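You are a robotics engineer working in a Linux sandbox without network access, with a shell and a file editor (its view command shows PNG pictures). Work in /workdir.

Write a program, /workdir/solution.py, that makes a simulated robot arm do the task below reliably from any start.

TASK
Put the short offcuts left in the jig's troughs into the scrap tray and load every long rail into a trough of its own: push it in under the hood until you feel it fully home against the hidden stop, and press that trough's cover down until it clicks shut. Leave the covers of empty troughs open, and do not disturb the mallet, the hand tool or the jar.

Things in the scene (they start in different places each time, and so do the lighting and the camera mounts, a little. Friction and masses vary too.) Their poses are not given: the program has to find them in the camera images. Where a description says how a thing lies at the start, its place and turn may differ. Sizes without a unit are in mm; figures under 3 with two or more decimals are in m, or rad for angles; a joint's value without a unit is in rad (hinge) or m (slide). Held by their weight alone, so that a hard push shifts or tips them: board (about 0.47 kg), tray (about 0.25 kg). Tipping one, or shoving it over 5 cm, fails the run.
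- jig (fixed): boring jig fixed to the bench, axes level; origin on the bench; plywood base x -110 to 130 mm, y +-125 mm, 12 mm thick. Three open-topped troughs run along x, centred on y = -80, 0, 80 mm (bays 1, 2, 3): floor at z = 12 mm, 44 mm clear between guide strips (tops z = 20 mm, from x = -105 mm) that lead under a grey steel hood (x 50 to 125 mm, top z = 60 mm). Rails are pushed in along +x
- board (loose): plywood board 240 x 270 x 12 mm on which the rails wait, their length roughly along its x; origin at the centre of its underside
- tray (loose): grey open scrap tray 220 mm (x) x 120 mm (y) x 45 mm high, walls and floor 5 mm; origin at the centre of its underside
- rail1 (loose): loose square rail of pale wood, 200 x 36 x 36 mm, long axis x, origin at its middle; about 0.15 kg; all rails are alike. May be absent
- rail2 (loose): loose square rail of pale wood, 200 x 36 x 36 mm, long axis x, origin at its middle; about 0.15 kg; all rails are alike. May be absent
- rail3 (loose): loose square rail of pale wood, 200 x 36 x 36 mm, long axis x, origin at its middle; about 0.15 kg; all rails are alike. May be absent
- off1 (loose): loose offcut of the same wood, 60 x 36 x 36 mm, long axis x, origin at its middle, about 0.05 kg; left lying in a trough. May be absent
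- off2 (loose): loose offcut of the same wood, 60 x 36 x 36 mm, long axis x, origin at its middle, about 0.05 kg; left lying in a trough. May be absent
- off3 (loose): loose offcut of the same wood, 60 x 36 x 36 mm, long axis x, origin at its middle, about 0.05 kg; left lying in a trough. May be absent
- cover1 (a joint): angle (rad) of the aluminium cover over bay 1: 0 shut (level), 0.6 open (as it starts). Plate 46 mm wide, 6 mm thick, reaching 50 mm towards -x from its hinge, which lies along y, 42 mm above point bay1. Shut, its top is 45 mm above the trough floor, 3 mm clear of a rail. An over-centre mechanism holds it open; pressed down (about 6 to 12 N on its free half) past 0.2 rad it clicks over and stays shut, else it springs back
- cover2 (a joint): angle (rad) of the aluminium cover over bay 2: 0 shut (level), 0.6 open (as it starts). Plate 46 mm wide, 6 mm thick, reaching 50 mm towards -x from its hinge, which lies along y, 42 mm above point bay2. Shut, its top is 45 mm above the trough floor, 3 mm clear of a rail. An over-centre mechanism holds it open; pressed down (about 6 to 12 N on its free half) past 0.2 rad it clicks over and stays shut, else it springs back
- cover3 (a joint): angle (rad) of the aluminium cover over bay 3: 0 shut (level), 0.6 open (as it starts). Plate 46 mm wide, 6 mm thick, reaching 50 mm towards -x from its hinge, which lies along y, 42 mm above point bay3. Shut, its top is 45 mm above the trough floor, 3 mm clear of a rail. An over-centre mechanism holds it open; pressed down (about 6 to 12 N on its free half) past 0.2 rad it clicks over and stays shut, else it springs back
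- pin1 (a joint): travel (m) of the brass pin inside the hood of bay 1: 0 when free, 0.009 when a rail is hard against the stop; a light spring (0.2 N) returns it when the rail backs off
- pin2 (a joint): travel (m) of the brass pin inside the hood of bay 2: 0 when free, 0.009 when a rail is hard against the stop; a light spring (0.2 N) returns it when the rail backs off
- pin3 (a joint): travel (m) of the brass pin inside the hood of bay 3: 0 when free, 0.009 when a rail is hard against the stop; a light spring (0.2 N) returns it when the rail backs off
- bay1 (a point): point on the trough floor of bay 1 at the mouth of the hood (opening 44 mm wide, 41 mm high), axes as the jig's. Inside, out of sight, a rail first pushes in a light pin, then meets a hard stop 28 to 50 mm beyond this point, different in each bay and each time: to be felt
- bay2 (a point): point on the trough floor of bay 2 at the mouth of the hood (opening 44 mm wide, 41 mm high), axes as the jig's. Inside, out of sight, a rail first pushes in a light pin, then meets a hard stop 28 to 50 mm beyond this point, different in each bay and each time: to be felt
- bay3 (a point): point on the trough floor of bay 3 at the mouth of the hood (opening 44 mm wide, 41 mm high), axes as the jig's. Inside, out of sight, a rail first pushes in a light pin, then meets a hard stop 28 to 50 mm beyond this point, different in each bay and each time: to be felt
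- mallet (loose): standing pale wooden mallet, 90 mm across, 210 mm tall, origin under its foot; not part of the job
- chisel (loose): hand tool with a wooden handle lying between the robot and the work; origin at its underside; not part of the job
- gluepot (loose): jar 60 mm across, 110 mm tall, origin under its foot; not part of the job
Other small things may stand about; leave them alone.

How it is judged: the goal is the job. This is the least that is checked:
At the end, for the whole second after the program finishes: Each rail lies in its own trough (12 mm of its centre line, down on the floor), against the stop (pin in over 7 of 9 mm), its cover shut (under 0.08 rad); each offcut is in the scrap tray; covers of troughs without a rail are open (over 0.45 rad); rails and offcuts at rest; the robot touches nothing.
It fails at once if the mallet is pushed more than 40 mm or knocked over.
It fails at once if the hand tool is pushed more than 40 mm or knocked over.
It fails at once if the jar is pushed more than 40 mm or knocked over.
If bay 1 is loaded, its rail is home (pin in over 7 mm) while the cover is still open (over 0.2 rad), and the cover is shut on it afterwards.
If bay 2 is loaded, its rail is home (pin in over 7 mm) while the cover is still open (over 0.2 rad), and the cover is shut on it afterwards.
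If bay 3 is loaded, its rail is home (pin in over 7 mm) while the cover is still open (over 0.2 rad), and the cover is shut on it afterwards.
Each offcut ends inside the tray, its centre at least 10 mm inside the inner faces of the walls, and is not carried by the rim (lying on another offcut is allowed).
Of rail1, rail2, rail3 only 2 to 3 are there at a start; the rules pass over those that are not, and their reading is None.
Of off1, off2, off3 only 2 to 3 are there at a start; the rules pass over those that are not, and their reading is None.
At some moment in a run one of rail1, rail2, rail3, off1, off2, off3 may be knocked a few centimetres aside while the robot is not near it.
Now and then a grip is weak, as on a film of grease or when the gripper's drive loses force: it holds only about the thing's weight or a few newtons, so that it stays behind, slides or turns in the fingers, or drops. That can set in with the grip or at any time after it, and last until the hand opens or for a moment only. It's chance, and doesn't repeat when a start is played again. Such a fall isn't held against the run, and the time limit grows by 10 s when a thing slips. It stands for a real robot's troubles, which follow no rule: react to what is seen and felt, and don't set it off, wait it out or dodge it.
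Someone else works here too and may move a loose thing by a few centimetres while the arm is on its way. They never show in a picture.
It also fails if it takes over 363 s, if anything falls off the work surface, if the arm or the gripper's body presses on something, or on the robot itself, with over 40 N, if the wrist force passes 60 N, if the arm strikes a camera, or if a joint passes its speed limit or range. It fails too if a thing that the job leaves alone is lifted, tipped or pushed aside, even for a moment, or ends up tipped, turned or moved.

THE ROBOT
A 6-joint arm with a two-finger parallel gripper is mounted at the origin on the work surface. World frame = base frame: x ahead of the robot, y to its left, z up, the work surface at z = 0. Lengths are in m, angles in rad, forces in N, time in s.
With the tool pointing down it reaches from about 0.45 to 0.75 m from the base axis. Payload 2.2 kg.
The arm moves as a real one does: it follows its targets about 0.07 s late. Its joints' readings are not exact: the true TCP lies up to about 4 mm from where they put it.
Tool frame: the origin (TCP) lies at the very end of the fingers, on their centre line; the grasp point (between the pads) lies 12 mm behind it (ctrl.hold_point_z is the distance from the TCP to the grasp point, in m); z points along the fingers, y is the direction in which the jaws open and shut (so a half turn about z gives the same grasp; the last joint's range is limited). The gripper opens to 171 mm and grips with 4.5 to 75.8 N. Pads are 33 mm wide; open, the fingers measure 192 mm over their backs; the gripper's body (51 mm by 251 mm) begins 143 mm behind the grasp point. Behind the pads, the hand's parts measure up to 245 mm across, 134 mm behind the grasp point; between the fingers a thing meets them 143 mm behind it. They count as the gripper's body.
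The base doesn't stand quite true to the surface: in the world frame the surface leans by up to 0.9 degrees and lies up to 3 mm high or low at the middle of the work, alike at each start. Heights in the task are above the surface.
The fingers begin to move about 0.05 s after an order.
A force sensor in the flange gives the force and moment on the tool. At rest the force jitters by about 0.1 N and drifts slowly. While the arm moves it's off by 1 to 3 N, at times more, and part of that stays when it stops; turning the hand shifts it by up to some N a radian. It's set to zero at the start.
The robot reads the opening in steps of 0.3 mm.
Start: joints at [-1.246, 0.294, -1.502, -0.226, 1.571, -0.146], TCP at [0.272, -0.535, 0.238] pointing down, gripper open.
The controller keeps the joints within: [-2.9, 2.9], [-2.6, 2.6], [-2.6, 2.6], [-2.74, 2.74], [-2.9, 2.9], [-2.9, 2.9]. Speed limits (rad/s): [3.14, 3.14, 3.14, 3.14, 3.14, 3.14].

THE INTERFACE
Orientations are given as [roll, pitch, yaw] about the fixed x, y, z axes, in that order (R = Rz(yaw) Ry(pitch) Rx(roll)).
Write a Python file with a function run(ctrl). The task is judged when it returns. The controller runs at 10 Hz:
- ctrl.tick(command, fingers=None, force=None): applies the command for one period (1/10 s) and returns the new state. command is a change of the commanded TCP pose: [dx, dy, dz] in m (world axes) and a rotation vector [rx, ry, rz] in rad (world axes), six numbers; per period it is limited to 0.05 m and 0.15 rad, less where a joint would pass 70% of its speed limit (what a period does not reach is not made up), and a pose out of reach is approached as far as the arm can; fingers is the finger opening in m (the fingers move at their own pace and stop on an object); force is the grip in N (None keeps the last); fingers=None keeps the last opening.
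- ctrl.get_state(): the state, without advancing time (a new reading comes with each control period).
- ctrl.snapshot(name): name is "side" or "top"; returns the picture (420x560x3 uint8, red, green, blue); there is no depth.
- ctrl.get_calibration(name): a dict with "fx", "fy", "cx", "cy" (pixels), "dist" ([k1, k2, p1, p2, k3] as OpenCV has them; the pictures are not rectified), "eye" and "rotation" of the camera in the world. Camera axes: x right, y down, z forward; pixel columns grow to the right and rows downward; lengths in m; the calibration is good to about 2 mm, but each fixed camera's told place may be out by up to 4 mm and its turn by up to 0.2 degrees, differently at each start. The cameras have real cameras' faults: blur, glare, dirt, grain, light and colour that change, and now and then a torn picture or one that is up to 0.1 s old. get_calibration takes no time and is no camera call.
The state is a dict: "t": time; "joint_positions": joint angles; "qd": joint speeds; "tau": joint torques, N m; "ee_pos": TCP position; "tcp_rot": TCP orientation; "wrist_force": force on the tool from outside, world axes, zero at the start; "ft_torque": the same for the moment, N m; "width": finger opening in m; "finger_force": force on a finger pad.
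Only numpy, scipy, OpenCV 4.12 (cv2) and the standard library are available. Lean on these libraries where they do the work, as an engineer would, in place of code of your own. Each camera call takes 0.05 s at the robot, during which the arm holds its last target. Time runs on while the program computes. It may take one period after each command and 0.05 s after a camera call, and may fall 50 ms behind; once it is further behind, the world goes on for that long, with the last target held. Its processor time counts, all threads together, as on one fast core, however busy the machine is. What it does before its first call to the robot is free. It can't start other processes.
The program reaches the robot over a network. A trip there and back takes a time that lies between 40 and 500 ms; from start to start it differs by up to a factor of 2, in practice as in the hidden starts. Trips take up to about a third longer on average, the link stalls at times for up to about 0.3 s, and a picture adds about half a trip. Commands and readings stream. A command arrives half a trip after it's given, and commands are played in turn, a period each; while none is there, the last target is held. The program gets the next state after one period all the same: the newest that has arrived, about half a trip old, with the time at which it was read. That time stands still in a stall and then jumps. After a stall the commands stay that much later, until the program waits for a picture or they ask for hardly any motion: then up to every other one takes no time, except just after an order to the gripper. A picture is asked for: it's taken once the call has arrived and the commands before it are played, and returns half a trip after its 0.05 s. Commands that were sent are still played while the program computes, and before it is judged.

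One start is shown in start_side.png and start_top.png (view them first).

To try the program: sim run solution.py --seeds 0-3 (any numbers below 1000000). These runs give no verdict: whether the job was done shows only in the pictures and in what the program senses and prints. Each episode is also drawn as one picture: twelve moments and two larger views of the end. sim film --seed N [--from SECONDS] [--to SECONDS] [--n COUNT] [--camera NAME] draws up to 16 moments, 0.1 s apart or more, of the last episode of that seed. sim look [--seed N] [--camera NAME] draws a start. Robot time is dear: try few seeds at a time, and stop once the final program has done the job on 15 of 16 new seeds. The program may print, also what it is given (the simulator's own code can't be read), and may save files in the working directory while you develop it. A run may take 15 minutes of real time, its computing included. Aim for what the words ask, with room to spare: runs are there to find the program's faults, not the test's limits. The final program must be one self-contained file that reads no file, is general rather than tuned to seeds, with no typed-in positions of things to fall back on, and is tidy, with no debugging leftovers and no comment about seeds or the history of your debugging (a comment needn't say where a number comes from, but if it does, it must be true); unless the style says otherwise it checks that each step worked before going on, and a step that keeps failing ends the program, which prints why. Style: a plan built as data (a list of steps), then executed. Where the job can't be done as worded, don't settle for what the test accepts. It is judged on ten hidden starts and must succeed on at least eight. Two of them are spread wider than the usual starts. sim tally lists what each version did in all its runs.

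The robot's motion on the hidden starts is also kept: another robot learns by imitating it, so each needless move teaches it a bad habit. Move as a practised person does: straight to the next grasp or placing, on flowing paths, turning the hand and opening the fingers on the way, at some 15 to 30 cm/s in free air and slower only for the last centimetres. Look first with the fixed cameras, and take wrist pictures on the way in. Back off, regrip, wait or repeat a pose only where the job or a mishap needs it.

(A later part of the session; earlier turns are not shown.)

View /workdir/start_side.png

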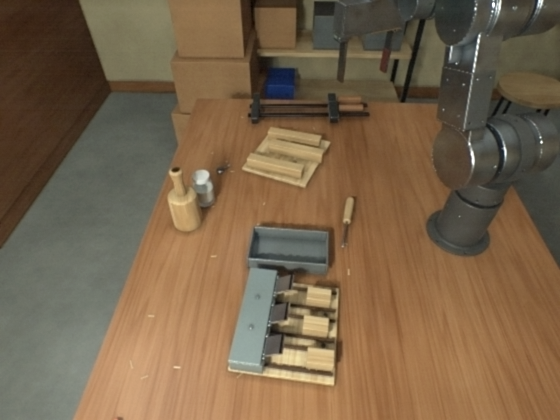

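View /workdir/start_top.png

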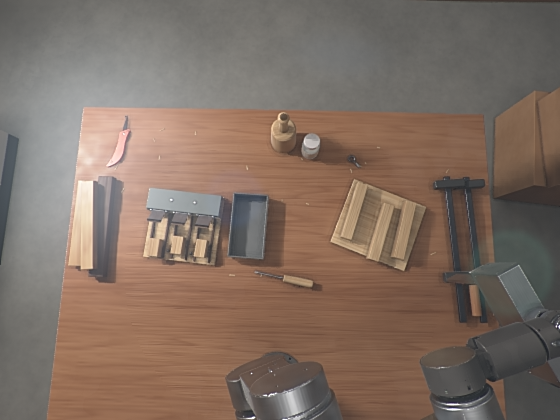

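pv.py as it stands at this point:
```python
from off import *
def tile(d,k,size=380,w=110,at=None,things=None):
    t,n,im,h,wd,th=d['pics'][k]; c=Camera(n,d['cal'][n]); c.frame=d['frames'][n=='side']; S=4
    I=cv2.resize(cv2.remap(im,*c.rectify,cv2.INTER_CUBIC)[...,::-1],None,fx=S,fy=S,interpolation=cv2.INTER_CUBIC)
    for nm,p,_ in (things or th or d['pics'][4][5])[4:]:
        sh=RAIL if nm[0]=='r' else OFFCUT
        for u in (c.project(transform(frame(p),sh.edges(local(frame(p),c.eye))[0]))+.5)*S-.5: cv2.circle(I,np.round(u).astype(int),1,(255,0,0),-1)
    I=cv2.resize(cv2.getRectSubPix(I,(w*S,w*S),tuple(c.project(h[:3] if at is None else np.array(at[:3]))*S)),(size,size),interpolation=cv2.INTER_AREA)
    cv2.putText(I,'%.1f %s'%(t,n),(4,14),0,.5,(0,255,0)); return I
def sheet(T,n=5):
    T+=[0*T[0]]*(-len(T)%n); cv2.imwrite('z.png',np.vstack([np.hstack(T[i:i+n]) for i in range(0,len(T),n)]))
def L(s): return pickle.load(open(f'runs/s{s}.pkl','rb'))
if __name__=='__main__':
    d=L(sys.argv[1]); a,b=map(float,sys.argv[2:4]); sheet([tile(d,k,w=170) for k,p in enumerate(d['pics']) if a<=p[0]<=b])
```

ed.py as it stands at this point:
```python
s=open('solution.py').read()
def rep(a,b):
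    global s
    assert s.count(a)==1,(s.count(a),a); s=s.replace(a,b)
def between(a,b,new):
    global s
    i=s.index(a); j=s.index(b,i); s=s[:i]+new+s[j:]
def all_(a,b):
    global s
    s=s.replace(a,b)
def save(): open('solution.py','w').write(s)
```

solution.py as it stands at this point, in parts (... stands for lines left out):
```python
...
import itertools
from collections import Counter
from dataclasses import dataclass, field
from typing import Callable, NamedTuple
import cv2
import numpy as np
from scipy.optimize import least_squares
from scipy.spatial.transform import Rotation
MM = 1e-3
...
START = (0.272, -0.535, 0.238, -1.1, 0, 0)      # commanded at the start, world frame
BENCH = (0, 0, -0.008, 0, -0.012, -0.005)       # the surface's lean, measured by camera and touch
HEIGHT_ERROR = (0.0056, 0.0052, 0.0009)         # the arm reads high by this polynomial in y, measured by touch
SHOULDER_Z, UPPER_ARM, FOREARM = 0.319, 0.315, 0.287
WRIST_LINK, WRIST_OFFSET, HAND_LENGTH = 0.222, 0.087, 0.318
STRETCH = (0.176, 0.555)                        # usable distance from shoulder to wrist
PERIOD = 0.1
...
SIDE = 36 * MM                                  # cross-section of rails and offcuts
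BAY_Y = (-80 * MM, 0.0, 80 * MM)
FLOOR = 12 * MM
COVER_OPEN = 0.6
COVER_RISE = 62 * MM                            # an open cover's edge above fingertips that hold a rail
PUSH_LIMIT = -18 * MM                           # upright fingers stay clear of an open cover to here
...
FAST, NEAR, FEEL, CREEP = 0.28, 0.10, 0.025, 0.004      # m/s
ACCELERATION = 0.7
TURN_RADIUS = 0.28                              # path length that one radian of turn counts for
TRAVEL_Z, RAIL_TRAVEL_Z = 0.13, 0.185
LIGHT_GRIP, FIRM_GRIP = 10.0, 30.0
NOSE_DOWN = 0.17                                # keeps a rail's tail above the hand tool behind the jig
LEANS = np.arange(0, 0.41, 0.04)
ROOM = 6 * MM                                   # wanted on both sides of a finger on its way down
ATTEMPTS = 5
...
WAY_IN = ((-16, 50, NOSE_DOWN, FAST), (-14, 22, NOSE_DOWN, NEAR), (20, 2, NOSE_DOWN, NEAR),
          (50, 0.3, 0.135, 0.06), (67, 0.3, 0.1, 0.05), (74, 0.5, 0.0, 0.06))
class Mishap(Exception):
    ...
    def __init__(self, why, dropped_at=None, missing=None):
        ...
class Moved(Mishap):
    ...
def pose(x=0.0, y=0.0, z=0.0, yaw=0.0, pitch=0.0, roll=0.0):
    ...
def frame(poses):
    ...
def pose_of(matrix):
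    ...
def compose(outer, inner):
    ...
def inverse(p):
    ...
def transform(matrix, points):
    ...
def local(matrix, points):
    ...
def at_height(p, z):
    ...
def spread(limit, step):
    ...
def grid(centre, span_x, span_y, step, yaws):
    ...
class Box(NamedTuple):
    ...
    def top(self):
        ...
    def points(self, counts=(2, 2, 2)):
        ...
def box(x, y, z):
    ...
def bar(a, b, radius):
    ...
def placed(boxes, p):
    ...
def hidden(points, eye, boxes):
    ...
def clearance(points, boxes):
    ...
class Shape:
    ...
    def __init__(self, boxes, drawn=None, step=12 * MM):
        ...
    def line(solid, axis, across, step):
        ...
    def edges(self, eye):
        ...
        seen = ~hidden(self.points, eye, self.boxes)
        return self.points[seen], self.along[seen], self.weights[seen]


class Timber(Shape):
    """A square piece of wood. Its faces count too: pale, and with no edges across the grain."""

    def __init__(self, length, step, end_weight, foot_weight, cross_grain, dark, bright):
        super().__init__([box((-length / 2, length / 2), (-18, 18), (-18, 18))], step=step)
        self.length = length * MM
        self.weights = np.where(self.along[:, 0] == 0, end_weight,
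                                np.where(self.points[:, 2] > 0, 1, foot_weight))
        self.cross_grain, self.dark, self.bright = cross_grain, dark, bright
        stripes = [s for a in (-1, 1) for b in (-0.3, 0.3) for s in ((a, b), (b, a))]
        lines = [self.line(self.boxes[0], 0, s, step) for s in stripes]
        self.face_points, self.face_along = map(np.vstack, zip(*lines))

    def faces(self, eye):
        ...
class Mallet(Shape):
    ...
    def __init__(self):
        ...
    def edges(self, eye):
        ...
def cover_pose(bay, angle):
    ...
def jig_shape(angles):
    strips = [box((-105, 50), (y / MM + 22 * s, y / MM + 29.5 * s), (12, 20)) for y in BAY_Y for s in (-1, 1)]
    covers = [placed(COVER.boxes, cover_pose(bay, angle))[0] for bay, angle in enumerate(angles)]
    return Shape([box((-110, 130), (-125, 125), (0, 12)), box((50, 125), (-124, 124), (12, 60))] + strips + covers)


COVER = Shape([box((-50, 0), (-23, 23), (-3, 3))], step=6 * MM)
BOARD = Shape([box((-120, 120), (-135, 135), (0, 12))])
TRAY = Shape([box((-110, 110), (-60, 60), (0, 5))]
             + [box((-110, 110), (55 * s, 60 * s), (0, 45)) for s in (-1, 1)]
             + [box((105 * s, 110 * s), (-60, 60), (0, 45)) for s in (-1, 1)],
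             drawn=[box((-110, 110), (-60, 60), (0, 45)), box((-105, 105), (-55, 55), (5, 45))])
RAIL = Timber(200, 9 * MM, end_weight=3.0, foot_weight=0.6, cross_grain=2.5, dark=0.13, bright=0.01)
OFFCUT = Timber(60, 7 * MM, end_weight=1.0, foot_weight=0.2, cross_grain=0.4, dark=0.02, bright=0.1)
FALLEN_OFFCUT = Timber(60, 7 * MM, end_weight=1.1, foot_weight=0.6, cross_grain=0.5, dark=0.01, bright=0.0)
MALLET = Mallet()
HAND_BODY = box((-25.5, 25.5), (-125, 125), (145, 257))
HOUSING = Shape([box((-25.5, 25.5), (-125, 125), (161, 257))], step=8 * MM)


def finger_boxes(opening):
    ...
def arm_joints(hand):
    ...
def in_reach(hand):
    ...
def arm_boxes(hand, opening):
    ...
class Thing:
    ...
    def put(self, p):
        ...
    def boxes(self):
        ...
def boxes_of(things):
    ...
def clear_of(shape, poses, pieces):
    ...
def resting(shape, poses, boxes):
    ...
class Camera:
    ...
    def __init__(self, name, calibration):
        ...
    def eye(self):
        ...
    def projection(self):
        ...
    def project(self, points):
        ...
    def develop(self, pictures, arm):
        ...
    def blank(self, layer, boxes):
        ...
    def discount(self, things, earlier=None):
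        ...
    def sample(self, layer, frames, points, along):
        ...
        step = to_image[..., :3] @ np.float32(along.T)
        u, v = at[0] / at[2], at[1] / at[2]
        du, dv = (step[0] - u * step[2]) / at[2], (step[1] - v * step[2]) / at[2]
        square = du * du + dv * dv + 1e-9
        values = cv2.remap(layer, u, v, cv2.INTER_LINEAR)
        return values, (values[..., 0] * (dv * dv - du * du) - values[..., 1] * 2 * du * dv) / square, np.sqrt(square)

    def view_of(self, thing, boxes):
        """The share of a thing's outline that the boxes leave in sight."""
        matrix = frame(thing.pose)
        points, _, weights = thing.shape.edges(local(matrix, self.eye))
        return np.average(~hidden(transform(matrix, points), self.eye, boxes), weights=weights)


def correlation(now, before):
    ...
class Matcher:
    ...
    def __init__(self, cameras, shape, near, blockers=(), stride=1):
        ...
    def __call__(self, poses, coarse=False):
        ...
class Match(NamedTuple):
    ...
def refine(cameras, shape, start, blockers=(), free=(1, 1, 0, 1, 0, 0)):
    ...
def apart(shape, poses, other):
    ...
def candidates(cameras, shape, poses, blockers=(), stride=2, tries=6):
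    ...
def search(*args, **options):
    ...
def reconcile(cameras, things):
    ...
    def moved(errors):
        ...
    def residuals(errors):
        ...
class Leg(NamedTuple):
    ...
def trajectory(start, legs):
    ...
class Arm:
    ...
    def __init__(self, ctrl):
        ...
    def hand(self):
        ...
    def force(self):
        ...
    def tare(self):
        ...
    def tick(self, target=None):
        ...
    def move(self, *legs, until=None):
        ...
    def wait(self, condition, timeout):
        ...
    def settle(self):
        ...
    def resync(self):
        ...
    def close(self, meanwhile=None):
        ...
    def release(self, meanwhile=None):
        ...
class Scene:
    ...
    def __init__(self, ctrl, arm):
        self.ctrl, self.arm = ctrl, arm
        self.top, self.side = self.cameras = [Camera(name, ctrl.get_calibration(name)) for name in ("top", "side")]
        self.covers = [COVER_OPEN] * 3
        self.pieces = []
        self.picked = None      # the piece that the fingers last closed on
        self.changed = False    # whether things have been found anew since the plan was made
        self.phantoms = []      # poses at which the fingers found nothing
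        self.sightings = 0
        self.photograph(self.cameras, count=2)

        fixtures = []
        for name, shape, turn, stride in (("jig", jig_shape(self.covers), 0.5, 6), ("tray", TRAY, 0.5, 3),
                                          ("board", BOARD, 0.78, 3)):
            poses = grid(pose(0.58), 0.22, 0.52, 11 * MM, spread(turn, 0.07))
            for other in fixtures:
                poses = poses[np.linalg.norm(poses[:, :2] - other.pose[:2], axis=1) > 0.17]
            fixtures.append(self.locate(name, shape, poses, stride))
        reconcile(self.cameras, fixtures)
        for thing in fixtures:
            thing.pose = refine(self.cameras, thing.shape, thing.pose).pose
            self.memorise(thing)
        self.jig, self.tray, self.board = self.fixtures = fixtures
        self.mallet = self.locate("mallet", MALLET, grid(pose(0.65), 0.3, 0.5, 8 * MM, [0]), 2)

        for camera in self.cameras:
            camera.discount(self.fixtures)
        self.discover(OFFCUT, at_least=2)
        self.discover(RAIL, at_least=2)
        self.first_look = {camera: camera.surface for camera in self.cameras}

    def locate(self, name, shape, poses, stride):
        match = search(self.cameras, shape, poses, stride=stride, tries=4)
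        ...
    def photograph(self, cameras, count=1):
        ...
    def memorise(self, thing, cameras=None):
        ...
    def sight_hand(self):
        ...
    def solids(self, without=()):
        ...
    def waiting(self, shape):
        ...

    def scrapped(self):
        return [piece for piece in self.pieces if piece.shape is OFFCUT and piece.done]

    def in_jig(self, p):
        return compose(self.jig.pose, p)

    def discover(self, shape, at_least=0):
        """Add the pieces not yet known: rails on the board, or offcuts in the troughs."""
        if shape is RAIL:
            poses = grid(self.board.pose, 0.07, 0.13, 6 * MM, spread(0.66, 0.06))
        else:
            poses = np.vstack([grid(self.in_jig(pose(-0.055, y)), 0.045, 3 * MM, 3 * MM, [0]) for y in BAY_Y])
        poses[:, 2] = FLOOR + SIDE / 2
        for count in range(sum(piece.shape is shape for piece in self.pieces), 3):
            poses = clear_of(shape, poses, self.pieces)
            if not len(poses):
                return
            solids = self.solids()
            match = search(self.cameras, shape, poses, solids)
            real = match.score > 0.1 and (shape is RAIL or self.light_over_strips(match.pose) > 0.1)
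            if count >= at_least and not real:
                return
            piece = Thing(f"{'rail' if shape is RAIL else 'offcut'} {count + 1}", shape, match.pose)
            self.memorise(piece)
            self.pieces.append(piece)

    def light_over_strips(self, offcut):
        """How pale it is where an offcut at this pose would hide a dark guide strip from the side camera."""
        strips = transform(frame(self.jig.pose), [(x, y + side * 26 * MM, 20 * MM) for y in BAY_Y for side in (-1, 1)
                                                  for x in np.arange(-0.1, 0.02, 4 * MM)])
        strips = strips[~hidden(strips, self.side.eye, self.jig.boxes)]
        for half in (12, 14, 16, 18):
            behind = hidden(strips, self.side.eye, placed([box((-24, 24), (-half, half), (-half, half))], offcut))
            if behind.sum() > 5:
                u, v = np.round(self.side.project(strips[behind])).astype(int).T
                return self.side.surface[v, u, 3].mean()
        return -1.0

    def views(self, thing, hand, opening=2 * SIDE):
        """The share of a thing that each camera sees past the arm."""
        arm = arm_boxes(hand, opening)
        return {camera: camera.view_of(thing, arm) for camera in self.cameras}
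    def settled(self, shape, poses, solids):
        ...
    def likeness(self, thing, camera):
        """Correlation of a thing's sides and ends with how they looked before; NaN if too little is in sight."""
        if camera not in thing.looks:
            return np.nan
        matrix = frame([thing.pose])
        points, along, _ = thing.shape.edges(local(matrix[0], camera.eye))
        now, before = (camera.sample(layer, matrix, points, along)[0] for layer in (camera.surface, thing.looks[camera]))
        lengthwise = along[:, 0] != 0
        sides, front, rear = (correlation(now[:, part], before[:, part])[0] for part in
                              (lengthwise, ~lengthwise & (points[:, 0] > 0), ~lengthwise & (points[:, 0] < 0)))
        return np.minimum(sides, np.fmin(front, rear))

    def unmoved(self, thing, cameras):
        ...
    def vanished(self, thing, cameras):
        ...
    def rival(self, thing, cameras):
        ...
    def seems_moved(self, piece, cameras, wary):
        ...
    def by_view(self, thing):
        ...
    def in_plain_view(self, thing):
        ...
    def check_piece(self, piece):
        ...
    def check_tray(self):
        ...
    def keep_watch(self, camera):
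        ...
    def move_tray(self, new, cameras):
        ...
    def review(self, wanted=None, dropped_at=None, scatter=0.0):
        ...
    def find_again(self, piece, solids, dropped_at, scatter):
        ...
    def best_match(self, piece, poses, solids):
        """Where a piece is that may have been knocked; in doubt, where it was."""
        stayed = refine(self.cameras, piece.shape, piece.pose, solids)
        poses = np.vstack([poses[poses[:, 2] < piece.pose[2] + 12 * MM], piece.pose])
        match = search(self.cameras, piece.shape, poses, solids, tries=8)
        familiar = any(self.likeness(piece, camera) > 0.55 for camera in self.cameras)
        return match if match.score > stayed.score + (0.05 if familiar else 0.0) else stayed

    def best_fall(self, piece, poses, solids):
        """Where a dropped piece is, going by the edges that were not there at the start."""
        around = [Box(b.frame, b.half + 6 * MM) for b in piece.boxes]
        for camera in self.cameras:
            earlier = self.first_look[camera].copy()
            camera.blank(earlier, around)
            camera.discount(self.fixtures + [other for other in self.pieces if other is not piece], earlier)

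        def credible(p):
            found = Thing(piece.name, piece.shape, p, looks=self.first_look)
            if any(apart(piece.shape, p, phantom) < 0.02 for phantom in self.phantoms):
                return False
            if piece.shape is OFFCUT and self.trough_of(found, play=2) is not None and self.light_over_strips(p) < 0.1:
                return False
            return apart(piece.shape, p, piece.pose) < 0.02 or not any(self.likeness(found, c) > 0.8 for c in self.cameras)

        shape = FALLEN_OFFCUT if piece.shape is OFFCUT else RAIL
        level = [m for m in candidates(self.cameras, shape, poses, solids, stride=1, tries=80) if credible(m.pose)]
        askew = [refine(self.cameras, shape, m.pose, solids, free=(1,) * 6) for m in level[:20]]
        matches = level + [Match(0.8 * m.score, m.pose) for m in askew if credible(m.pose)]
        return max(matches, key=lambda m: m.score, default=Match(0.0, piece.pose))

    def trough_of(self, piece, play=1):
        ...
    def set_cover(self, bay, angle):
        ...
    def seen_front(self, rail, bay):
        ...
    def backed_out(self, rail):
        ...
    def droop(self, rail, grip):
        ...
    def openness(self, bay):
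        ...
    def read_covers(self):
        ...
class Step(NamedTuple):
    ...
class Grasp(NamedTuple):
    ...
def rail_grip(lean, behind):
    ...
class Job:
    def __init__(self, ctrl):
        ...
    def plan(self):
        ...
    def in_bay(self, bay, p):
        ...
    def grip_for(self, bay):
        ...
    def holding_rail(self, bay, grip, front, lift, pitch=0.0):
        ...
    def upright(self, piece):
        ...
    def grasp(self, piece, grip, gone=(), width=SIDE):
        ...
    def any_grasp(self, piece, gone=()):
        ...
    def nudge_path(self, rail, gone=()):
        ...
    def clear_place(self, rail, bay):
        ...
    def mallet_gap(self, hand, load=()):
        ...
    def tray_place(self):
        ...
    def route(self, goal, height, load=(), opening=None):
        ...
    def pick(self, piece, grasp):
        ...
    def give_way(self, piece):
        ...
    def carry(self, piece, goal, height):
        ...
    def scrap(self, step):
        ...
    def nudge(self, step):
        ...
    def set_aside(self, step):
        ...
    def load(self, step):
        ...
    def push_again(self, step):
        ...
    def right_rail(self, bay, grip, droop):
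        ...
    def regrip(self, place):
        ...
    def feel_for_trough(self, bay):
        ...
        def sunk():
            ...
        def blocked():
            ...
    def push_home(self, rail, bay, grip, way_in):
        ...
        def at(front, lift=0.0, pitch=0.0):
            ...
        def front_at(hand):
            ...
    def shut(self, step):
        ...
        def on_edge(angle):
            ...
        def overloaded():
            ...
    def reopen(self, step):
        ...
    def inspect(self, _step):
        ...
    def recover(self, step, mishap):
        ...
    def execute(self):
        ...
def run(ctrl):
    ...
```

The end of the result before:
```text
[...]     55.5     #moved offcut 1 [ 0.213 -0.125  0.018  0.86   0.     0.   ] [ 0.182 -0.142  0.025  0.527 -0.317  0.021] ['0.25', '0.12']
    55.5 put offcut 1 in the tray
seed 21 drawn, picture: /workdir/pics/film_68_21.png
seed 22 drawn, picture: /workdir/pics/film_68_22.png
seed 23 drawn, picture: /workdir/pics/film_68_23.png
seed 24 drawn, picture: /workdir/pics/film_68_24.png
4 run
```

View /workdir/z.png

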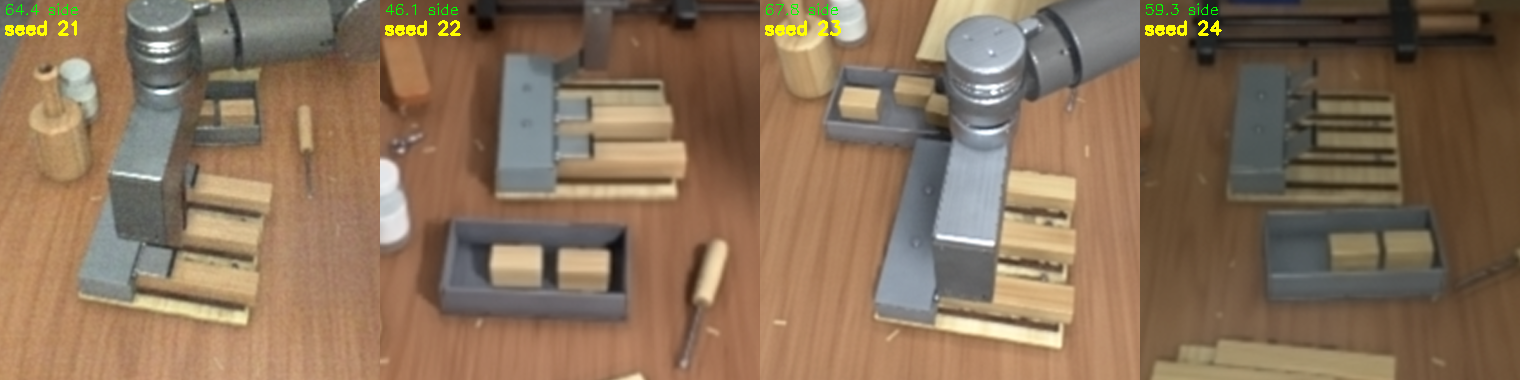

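```bash
cd /workdir && cat off.py t8.py rp.py; python3 - <<'P'
from pv import *
d=L(24); T=[]
print([(i,round(p[0],1),p[1]) for i,p in enumerate(d['pics'])])
for k in (0,1): T.append(tile(d,k,at=[.45,-.34,0],w=130,size=500))
T.append(cv2.resize(d['pics'][0][2][...,::-1],(500,500)))
for k in (10,11): T.append(cv2.resize(d['pics'][k][2][...,::-1],(500,500)))
T.append(cv2.resize(d['pics'][1][2][...,::-1],(500,500)))
sheet(T,3)
P
```

View /workdir/z.png

```text
import os; os.environ['OPENBLAS_NUM_THREADS']='1'
import pickle,time,sys; from solution import *; import solution
cv2.setNumThreads(1); np.set_printoptions(precision=2,suppress=True,linewidth=200)
class F:
    def __init__(s,d,k=0): s.d=d; s.i={'top':k,'side':k}
    def get_calibration(s,n): return s.d[n][0]
    def get_state(s): return dict(width=.171,t=0)
    def snapshot(s,n): s.i[n]+=1; return s.d[n][1][(s.i[n]-1)%len(s.d[n][1])]
if __name__=='__main__':
  gt=pickle.load(open('gt2.pkl','rb')); _s=solution.search; rec=[]
  def sr(c,sh,*a,**k): m=_s(c,sh,*a,**k); rec.append((sh,m.score)); return m
  solution.search=sr
  for s in range(20):
    rec.clear(); t=time.time(); j=Job(F(pickle.load(open(f'data/s{s}.pkl','rb')))); t1=time.time(); pl=j.plan(); sc=j.scene
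    e=[min(apart(p.shape,p.pose,g) for g in gt[s][2]+gt[s][3])*1e3 for p in sc.pieces]
    print(s,'%.2f %.2f'%(t1-t,time.time()-t1),len(gt[s][3]),np.array([b for a,b in rec if a is OFFCUT]),len(gt[s][2]),np.array([b for a,b in rec if a is RAIL]),np.round(e),'M',sc.mallet.pose[:2],np.array([b for a,b in rec if a is MALLET]),[round(float(j.rail_grip(b)[4]),2) for b in range(3)],[round(j.grasp(x.piece,j.rail_grip(x.bay)).room*1e3) for x in pl if x.action==j.load])
from off import *
gt=pickle.load(open('gt2.pkl','rb')); f=Scene.light_over_strips; rec=[]
def g(s,p): r=f(s,p); rec.append(r); return r
Scene.light_over_strips=g
for s in range(20):
    rec.clear(); Job(F(pickle.load(open(f'data/s{s}.pkl','rb')),1)); print(s,len(gt[s][3]),np.array(rec),end=' ; ')
from pv import *
class R:
    def __init__(s,d): s.d=d; s.q=[p[2] for p in d['pics'][:4]]; s.w=.171
    def get_calibration(s,n): return s.d['cal'][n]
    def get_state(s): return dict(width=s.w,t=0)
    def snapshot(s,n): return s.q.pop(0)
if __name__=='__main__':
  T=[]
  for s,t,nm in((15,9.9,'offcut 2'),(16,8.7,'offcut 1'),(17,8.9,'offcut 2'),(18,8.2,'offcut 1'),(19,8.4,'offcut 2'),(20,13.5,'offcut 1')):
    d=pickle.load(open(f'drops/s{s}.pkl','rb')); c=R(d); j=Job(c); sc=j.scene
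    K=[k for k,p in enumerate(d['pics']) if abs(p[0]-t)<.06][:2]; P=[d['pics'][k] for k in K]; c.q=[p[2] for p in P]; j.arm.target=P[0][3]; c.w=P[0][4]
    i=[k for k,m in d['msgs'] if 'slipped' in m and d['log'][k-1][0]['t']<t][-1]; at=pose(*d['log'][i-1][0]['ee_pos'])
    sc.photograph(sc.cameras); w=[p for p in sc.pieces if p.name==nm][0]; t0=time.time(); miss=sc.review(w,at,.15); t0=time.time()-t0; g=j.any_grasp(w)
    print(s,[m.name for m in miss],w.pose,Matcher(sc.cameras,w.shape,w.pose,sc.solids([w]))(w.pose),'%.1fs'%t0,'room %.0f'%(g.room*1e3),g.hand,g.opening)
    T+=[tile(d,k,at=w.pose,w=80,things=[0]*4+[(p.name,p.pose,0) for p in sc.pieces]) for k in K]
  sheet(T,4)
[(0, 0, 'top'), (1, 0, 'side'), (2, 0, 'top'), (3, 0, 'side'), (4, 3.9, 'side'), (5, 5.2, 'top'), (6, 6.8, 'top'), (7, 6.8, 'side'), (8, 10.2, 'top'), (9, 10.2, 'side'), (10, 12.9, 'top'), (11, 12.9, 'side'), (12, 18.6, 'side'), (13, 18.6, 'top'), (14, 18.6, 'side'), (15, 20.5, 'top'), (16, 22.5, 'top'), (17, 22.5, 'side'), (18, 24.1, 'side'), (19, 25.5, 'top'), (20, 27.5, 'side'), (21, 30.4, 'side'), (22, 31.8, 'top'), (23, 33.5, 'side'), (24, 33.5, 'top'), (25, 37.6, 'side'), (26, 38.9, 'top'), (27, 41.3, 'top'), (28, 41.3, 'side'), (29, 44.8, 'side'), (30, 46.0, 'top'), (31, 48.3, 'top'), (32, 48.3, 'side'), (33, 51.9, 'side'), (34, 53.2, 'top'), (35, 55.5, 'top'), (36, 55.5, 'side'), (37, 59.3, 'side')]
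```

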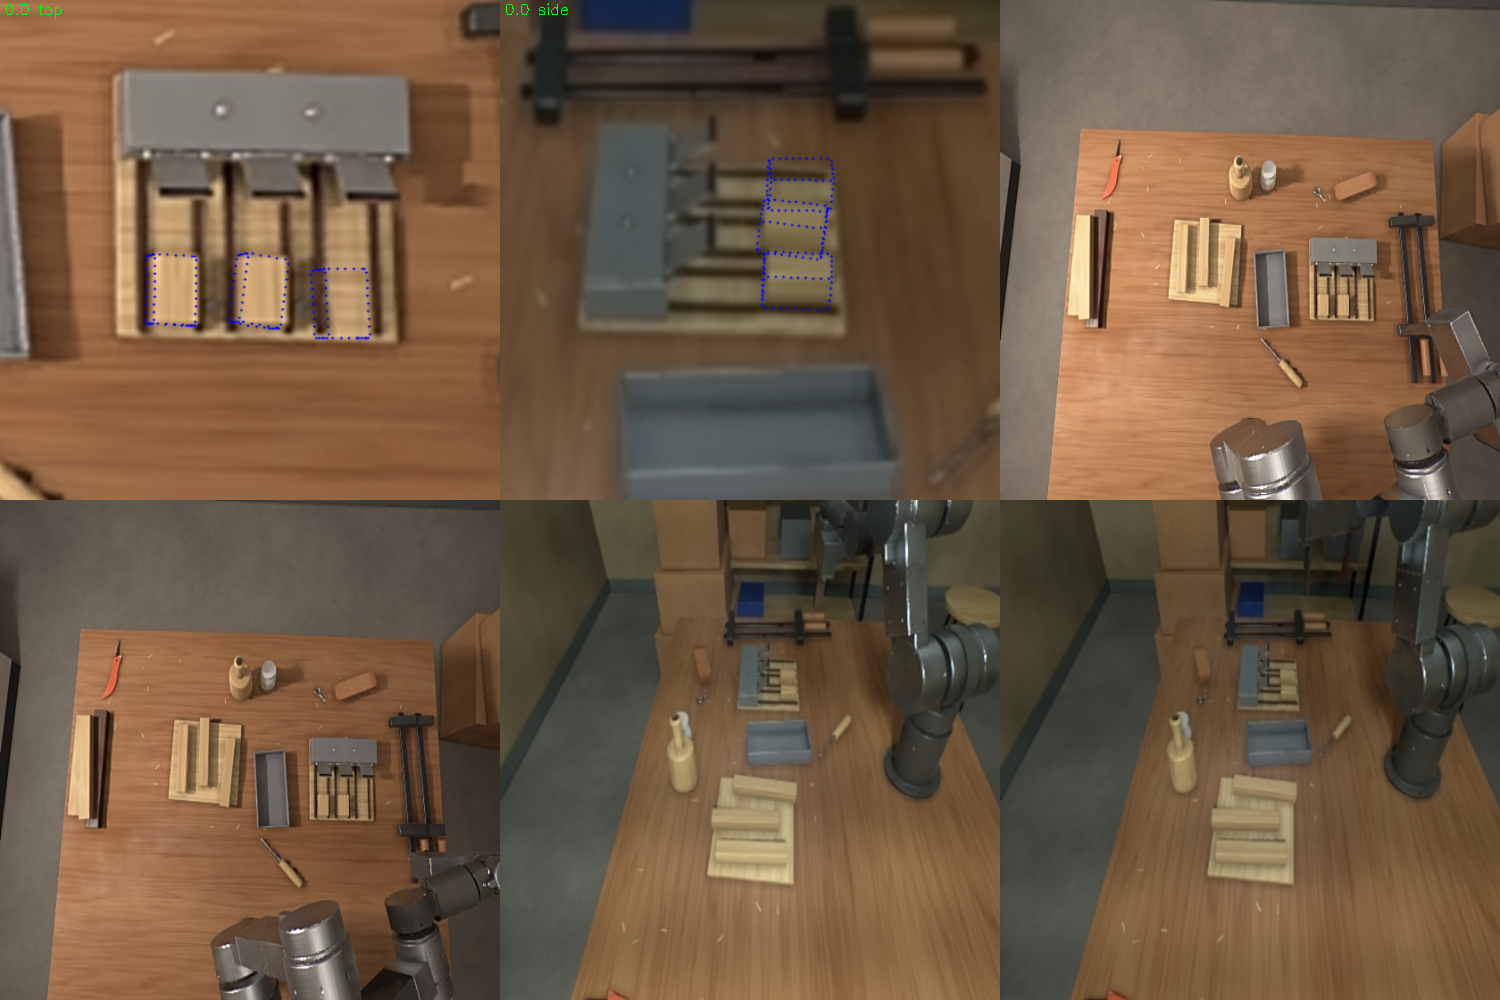

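```bash
cd /workdir && cat grab.py && python3 - <<'P'
from ed import *
between("    def discover(self","    def light_over_strips",'''    def discover(self, shape, at_least=0):
        """Add the pieces not yet known: rails on the board, or offcuts in the troughs."""
        if shape is RAIL:
            poses = grid(self.board.pose, 0.07, 0.13, 6 * MM, spread(0.66, 0.06))
        else:
            poses = np.vstack([grid(self.in_jig(pose(-0.055, y)), 0.045, 3 * MM, 3 * MM, [0]) for y in BAY_Y])
        poses[:, 2] = FLOOR + SIDE / 2
        for count in range(sum(piece.shape is shape for piece in self.pieces), 3):
            poses = clear_of(shape, poses, self.pieces)
            if not len(poses):
                return
            matches = candidates(self.cameras, shape, poses, self.solids(), tries=6 if shape is RAIL else 14)
            real = [match for match in matches if match.score > 0.1 and self.credible(shape, match.pose)]
            if count >= at_least and not real:
                return
            piece = Thing(f"{shape.name} {next(self.numbers[shape])}", shape, (real + matches)[0].pose)
            self.memorise(piece)
            self.pieces.append(piece)

    def credible(self, shape, p):
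        """Whether a match can be a piece, and is not a bare trough, the robot or something else on the bench."""
        found = Thing(shape.name, shape, p)
        if np.hypot(*p[:2]) < 0.28 or any(apart(shape, p, phantom) < 0.02 for phantom in self.phantoms):
            return False
        if shape is OFFCUT and self.trough_of(found, play=2) is not None:
            return not self.light_over_strips(p) < 0.1
        if clearance(at_height(p, 0)[None, :3], [thing.boxes[0] for thing in self.fixtures]) < 10 * MM:
            return True
        return not any(correlation(*camera.outlines(found, self.first_look[camera])[:2]) > 0.75 for camera in self.cameras)

''')
rep('''hide a dark guide strip from the side camera."""''','''hide a dark guide strip from the side camera; NaN if out of sight."""''')
rep('''        strips = strips[~hidden(strips, self.side.eye, self.jig.boxes)]''','''        strips = strips[~hidden(strips, self.side.eye, self.jig.boxes)]''')
rep('''                return self.side.surface[v, u, 3].mean()
        return -1.0''','''                light = self.side.surface[v, u, 3]
                return light.mean() if light.all() else np.nan
        return -1.0''')
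rep('''    def view_of(self''','''    def outlines(self, thing, earlier):
        """The surface along a thing's outline, now and in an earlier map, and the samples' places and stretches."""
        matrix = frame([thing.pose])
        points, along, _ = thing.shape.edges(local(matrix[0], self.eye))
        now, before = (self.sample(layer, matrix, points, along)[0] for layer in (self.surface, earlier))
        return now, before, points, along

    def view_of(self''')
between('''        matrix = frame([thing.pose])
        points, along, _ = thing.shape.edges(local(matrix[0], camera.eye))''',"        lengthwise =",'''        now, before, points, along = camera.outlines(thing, thing.looks[camera])
''')
rep("def __init__(self, length, step, end","def __init__(self, name, length, step, end")
rep("self.length = length * MM","self.name, self.length = name, length * MM")
rep("RAIL = Timber(200",'RAIL = Timber("rail", 200')
all_("OFFCUT = Timber(60",'OFFCUT = Timber("offcut", 60')
rep("        self.sightings = 0\n","        self.sightings = 0\n        self.numbers = {RAIL: itertools.count(1), OFFCUT: itertools.count(1)}\n")
rep('''        self.first_look = {camera: camera.surface for camera in self.cameras}
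''','')
rep('''count=2)

''','''count=2)
        self.first_look = {camera: camera.surface for camera in self.cameras}

''')
between("        stayed = refine(","    def best_fall",'''        stayed = refine(self.cameras, piece.shape, piece.pose, solids)
        poses = np.vstack([poses[poses[:, 2] < piece.pose[2] + 12 * MM], piece.pose])
        matches = [stayed, *candidates(self.cameras, piece.shape, poses, solids, tries=8 if piece.shape is RAIL else 20)]
        familiar = any(self.likeness(piece, camera) > 0.55 for camera in self.cameras)
        return max((match for match in matches if self.credible(piece.shape, match.pose)),
                   key=lambda match: match.score + 0.05 * (familiar and match is stayed), default=Match(0.0, piece.pose))

''')
between("        def credible(p):","        shape = FALLEN",'''        def credible(p):
            found = Thing(piece.name, piece.shape, p, looks=self.first_look)
            new = apart(piece.shape, p, piece.pose) < 0.02 or not any(self.likeness(found, c) > 0.8 for c in self.cameras)
            return new and self.credible(piece.shape, p)

''')
save()
P
cat > t15.py <<'P'
from rp import *
gt=pickle.load(open('gt2.pkl','rb'))
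def show(s,c,g=None):
    j=Job(c); sc=j.scene; o=[]
    for p in sc.pieces:
        o.append('%s %.2f%s%s'%(p.name[0],Matcher(sc.cameras,p.shape,p.pose,sc.solids([p]))(p.pose)[0],'/%.1f'%sc.light_over_strips(p.pose) if p.shape is OFFCUT else '',' e%.0f'%(min(apart(p.shape,p.pose,q) for q in g[2]+g[3])*1e3) if g else ''))
    print(s,(len(g[3]),len(g[2])) if g else '',' | '.join(o)); return j
if __name__=='__main__':
    for s in range(20): show(s,F(pickle.load(open(f'data/s{s}.pkl','rb'))),gt[s])
    for s in range(20,25): show(s,R(L(s)))
P
python3 t15.py; python3 rp.py
```

```text
import numpy as np, pickle
def run(ctrl):
    d={}
    for n in ('top','side'):
        d[n]=(ctrl.get_calibration(n),[ctrl.snapshot(n) for _ in range(3)])
    k='%.6f'%d['top'][0]['eye'][0]; print('key',k)
    pickle.dump(d,open('data/k_%s.pkl'%k,'wb'))
0 (3, 3) o 0.32/0.9 e1 | o 0.27/0.7 e2 | o 0.26/0.8 e1 | r 0.29 e2 | r 0.25 e1 | r 0.22 e1
1 (2, 2) o 0.36/1.0 e2 | o 0.25/0.9 e2 | r 0.23 e0 | r 0.21 e1
2 (2, 2) o 0.35/0.9 e1 | o 0.20/1.0 e1 | r 0.34 e1 | r 0.19 e2
3 (2, 3) o 0.36/1.0 e1 | o 0.34/1.0 e2 | r 0.30 e1 | r 0.28 e0 | r 0.26 e2
4 (2, 3) o 0.25/0.8 e5 | o 0.23/0.6 e2 | r 0.30 e6 | r 0.26 e2 | r 0.19 e1
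5 (2, 2) o 0.39/1.0 e1 | o 0.31/0.9 e1 | o 0.12/0.4 e101 | r 0.28 e0 | r 0.20 e1
6 (3, 3) o 0.34/0.9 e1 | o 0.33/0.9 e2 | o 0.32/0.9 e1 | r 0.34 e1 | r 0.30 e0 | r 0.26 e1
7 (3, 3) o 0.33/1.0 e1 | o 0.29/0.9 e1 | o 0.25/0.7 e2 | r 0.46 e0 | r 0.33 e1 | r 0.29 e0
8 (2, 3) o 0.37/1.0 e1 | o 0.33/1.0 e1 | r 0.30 e3 | r 0.29 e0 | r 0.29 e2
9 (2, 3) o 0.35/1.0 e3 | o 0.24/0.9 e1 | o 0.11/0.1 e77 | r 0.27 e1 | r 0.21 e1 | r 0.21 e1
10 (3, 3) o 0.31/1.0 e2 | o 0.27/1.0 e1 | o 0.24/1.0 e1 | r 0.23 e1 | r 0.20 e5 | r 0.14 e1
11 (2, 3) o 0.26/1.0 e3 | o 0.29/1.0 e0 | r 0.38 e1 | r 0.29 e1 | r 0.24 e1
12 (3, 3) o 0.31/1.0 e1 | o 0.27/0.9 e1 | o 0.25/1.0 e1 | r 0.34 e0 | r 0.28 e0 | r 0.24 e1
13 (2, 2) o 0.30/1.0 e6 | o 0.27/1.0 e2 | r 0.28 e1 | r 0.26 e0
14 (3, 3) o 0.40/1.0 e1 | o 0.23/1.0 e2 | o 0.24/1.0 e4 | r 0.34 e0 | r 0.28 e0 | r 0.19 e2
15 (3, 3) o 0.34/0.9 e1 | o 0.33/0.8 e1 | r 0.29 e1 | r 0.27 e1 | r 0.18 e1
16 (3, 2) o 0.31/1.0 e1 | o 0.28/1.0 e3 | o 0.26/1.0 e1 | r 0.29 e0 | r 0.26 e1
17 (3, 3) o 0.31/0.9 e3 | o 0.27/1.0 e2 | o 0.27/0.8 e1 | r 0.28 e1 | r 0.20 e1 | r 0.16 e1
18 (3, 3) o 0.30/1.0 e2 | o 0.28/0.7 e1 | o 0.25/0.9 e1 | r 0.25 e1 | r 0.24 e1 | r 0.24 e0
19 (2, 3) o 0.26/1.0 e1 | o 0.23/0.8 e2 | r 0.33 e1 | r 0.30 e0 | r 0.21 e0
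20  o 0.23/1.0 | o 0.22/1.0 | o 0.16/0.6 | r 0.34 | r 0.32 | r 0.30
21  o 0.25/0.7 | o 0.24/0.8 | o 0.22/0.8 | r 0.23 | r 0.18 | r 0.16
22  o 0.27/1.0 | o 0.29/0.9 | r 0.35 | r 0.31
23  o 0.32/1.0 | o 0.31/0.7 | o 0.27/0.5 | r 0.29 | r 0.23 | r 0.19
24  o 0.22/1.0 | o 0.16/1.0 | r 0.34 | r 0.31 | r 0.17
15 [] [0.46 0.17 0.04 0.52 0.   0.  ] [0.36] 1.5s room 18 [0.46 0.17 0.03 0.52 0.   0.  ] 0.07200000000000001
16 ['offcut 1'] [ 0.4  -0.47  0.03 -0.01  0.    0.  ] [0.03] 1.6s room 18 [ 0.4  -0.46  0.03 -0.04  0.    0.  ] 0.07200000000000001
17 [] [ 0.48  0.14  0.04 -0.28  0.    0.  ] [0.26] 2.0s room 14 [ 0.48  0.14  0.03 -0.28  0.    0.  ] 0.066
18 [] [ 0.44 -0.28  0.05  0.4   1.57  0.  ] [0.12] 1.8s room 9 [ 0.44 -0.29  0.06  0.4   0.    0.  ] 0.054000000000000006
19 [] [ 0.52 -0.23  0.03  0.58 -0.14  0.05] [0.22] 1.3s room 8 [ 0.5  -0.24  0.03  0.58 -0.16  0.  ] 0.063
20 [] [ 0.23 -0.21  0.02  1.27  0.    0.  ] [0.48] 1.9s room 18 [ 0.23 -0.21  0.02 -0.3   0.32  0.  ] 0.096
```

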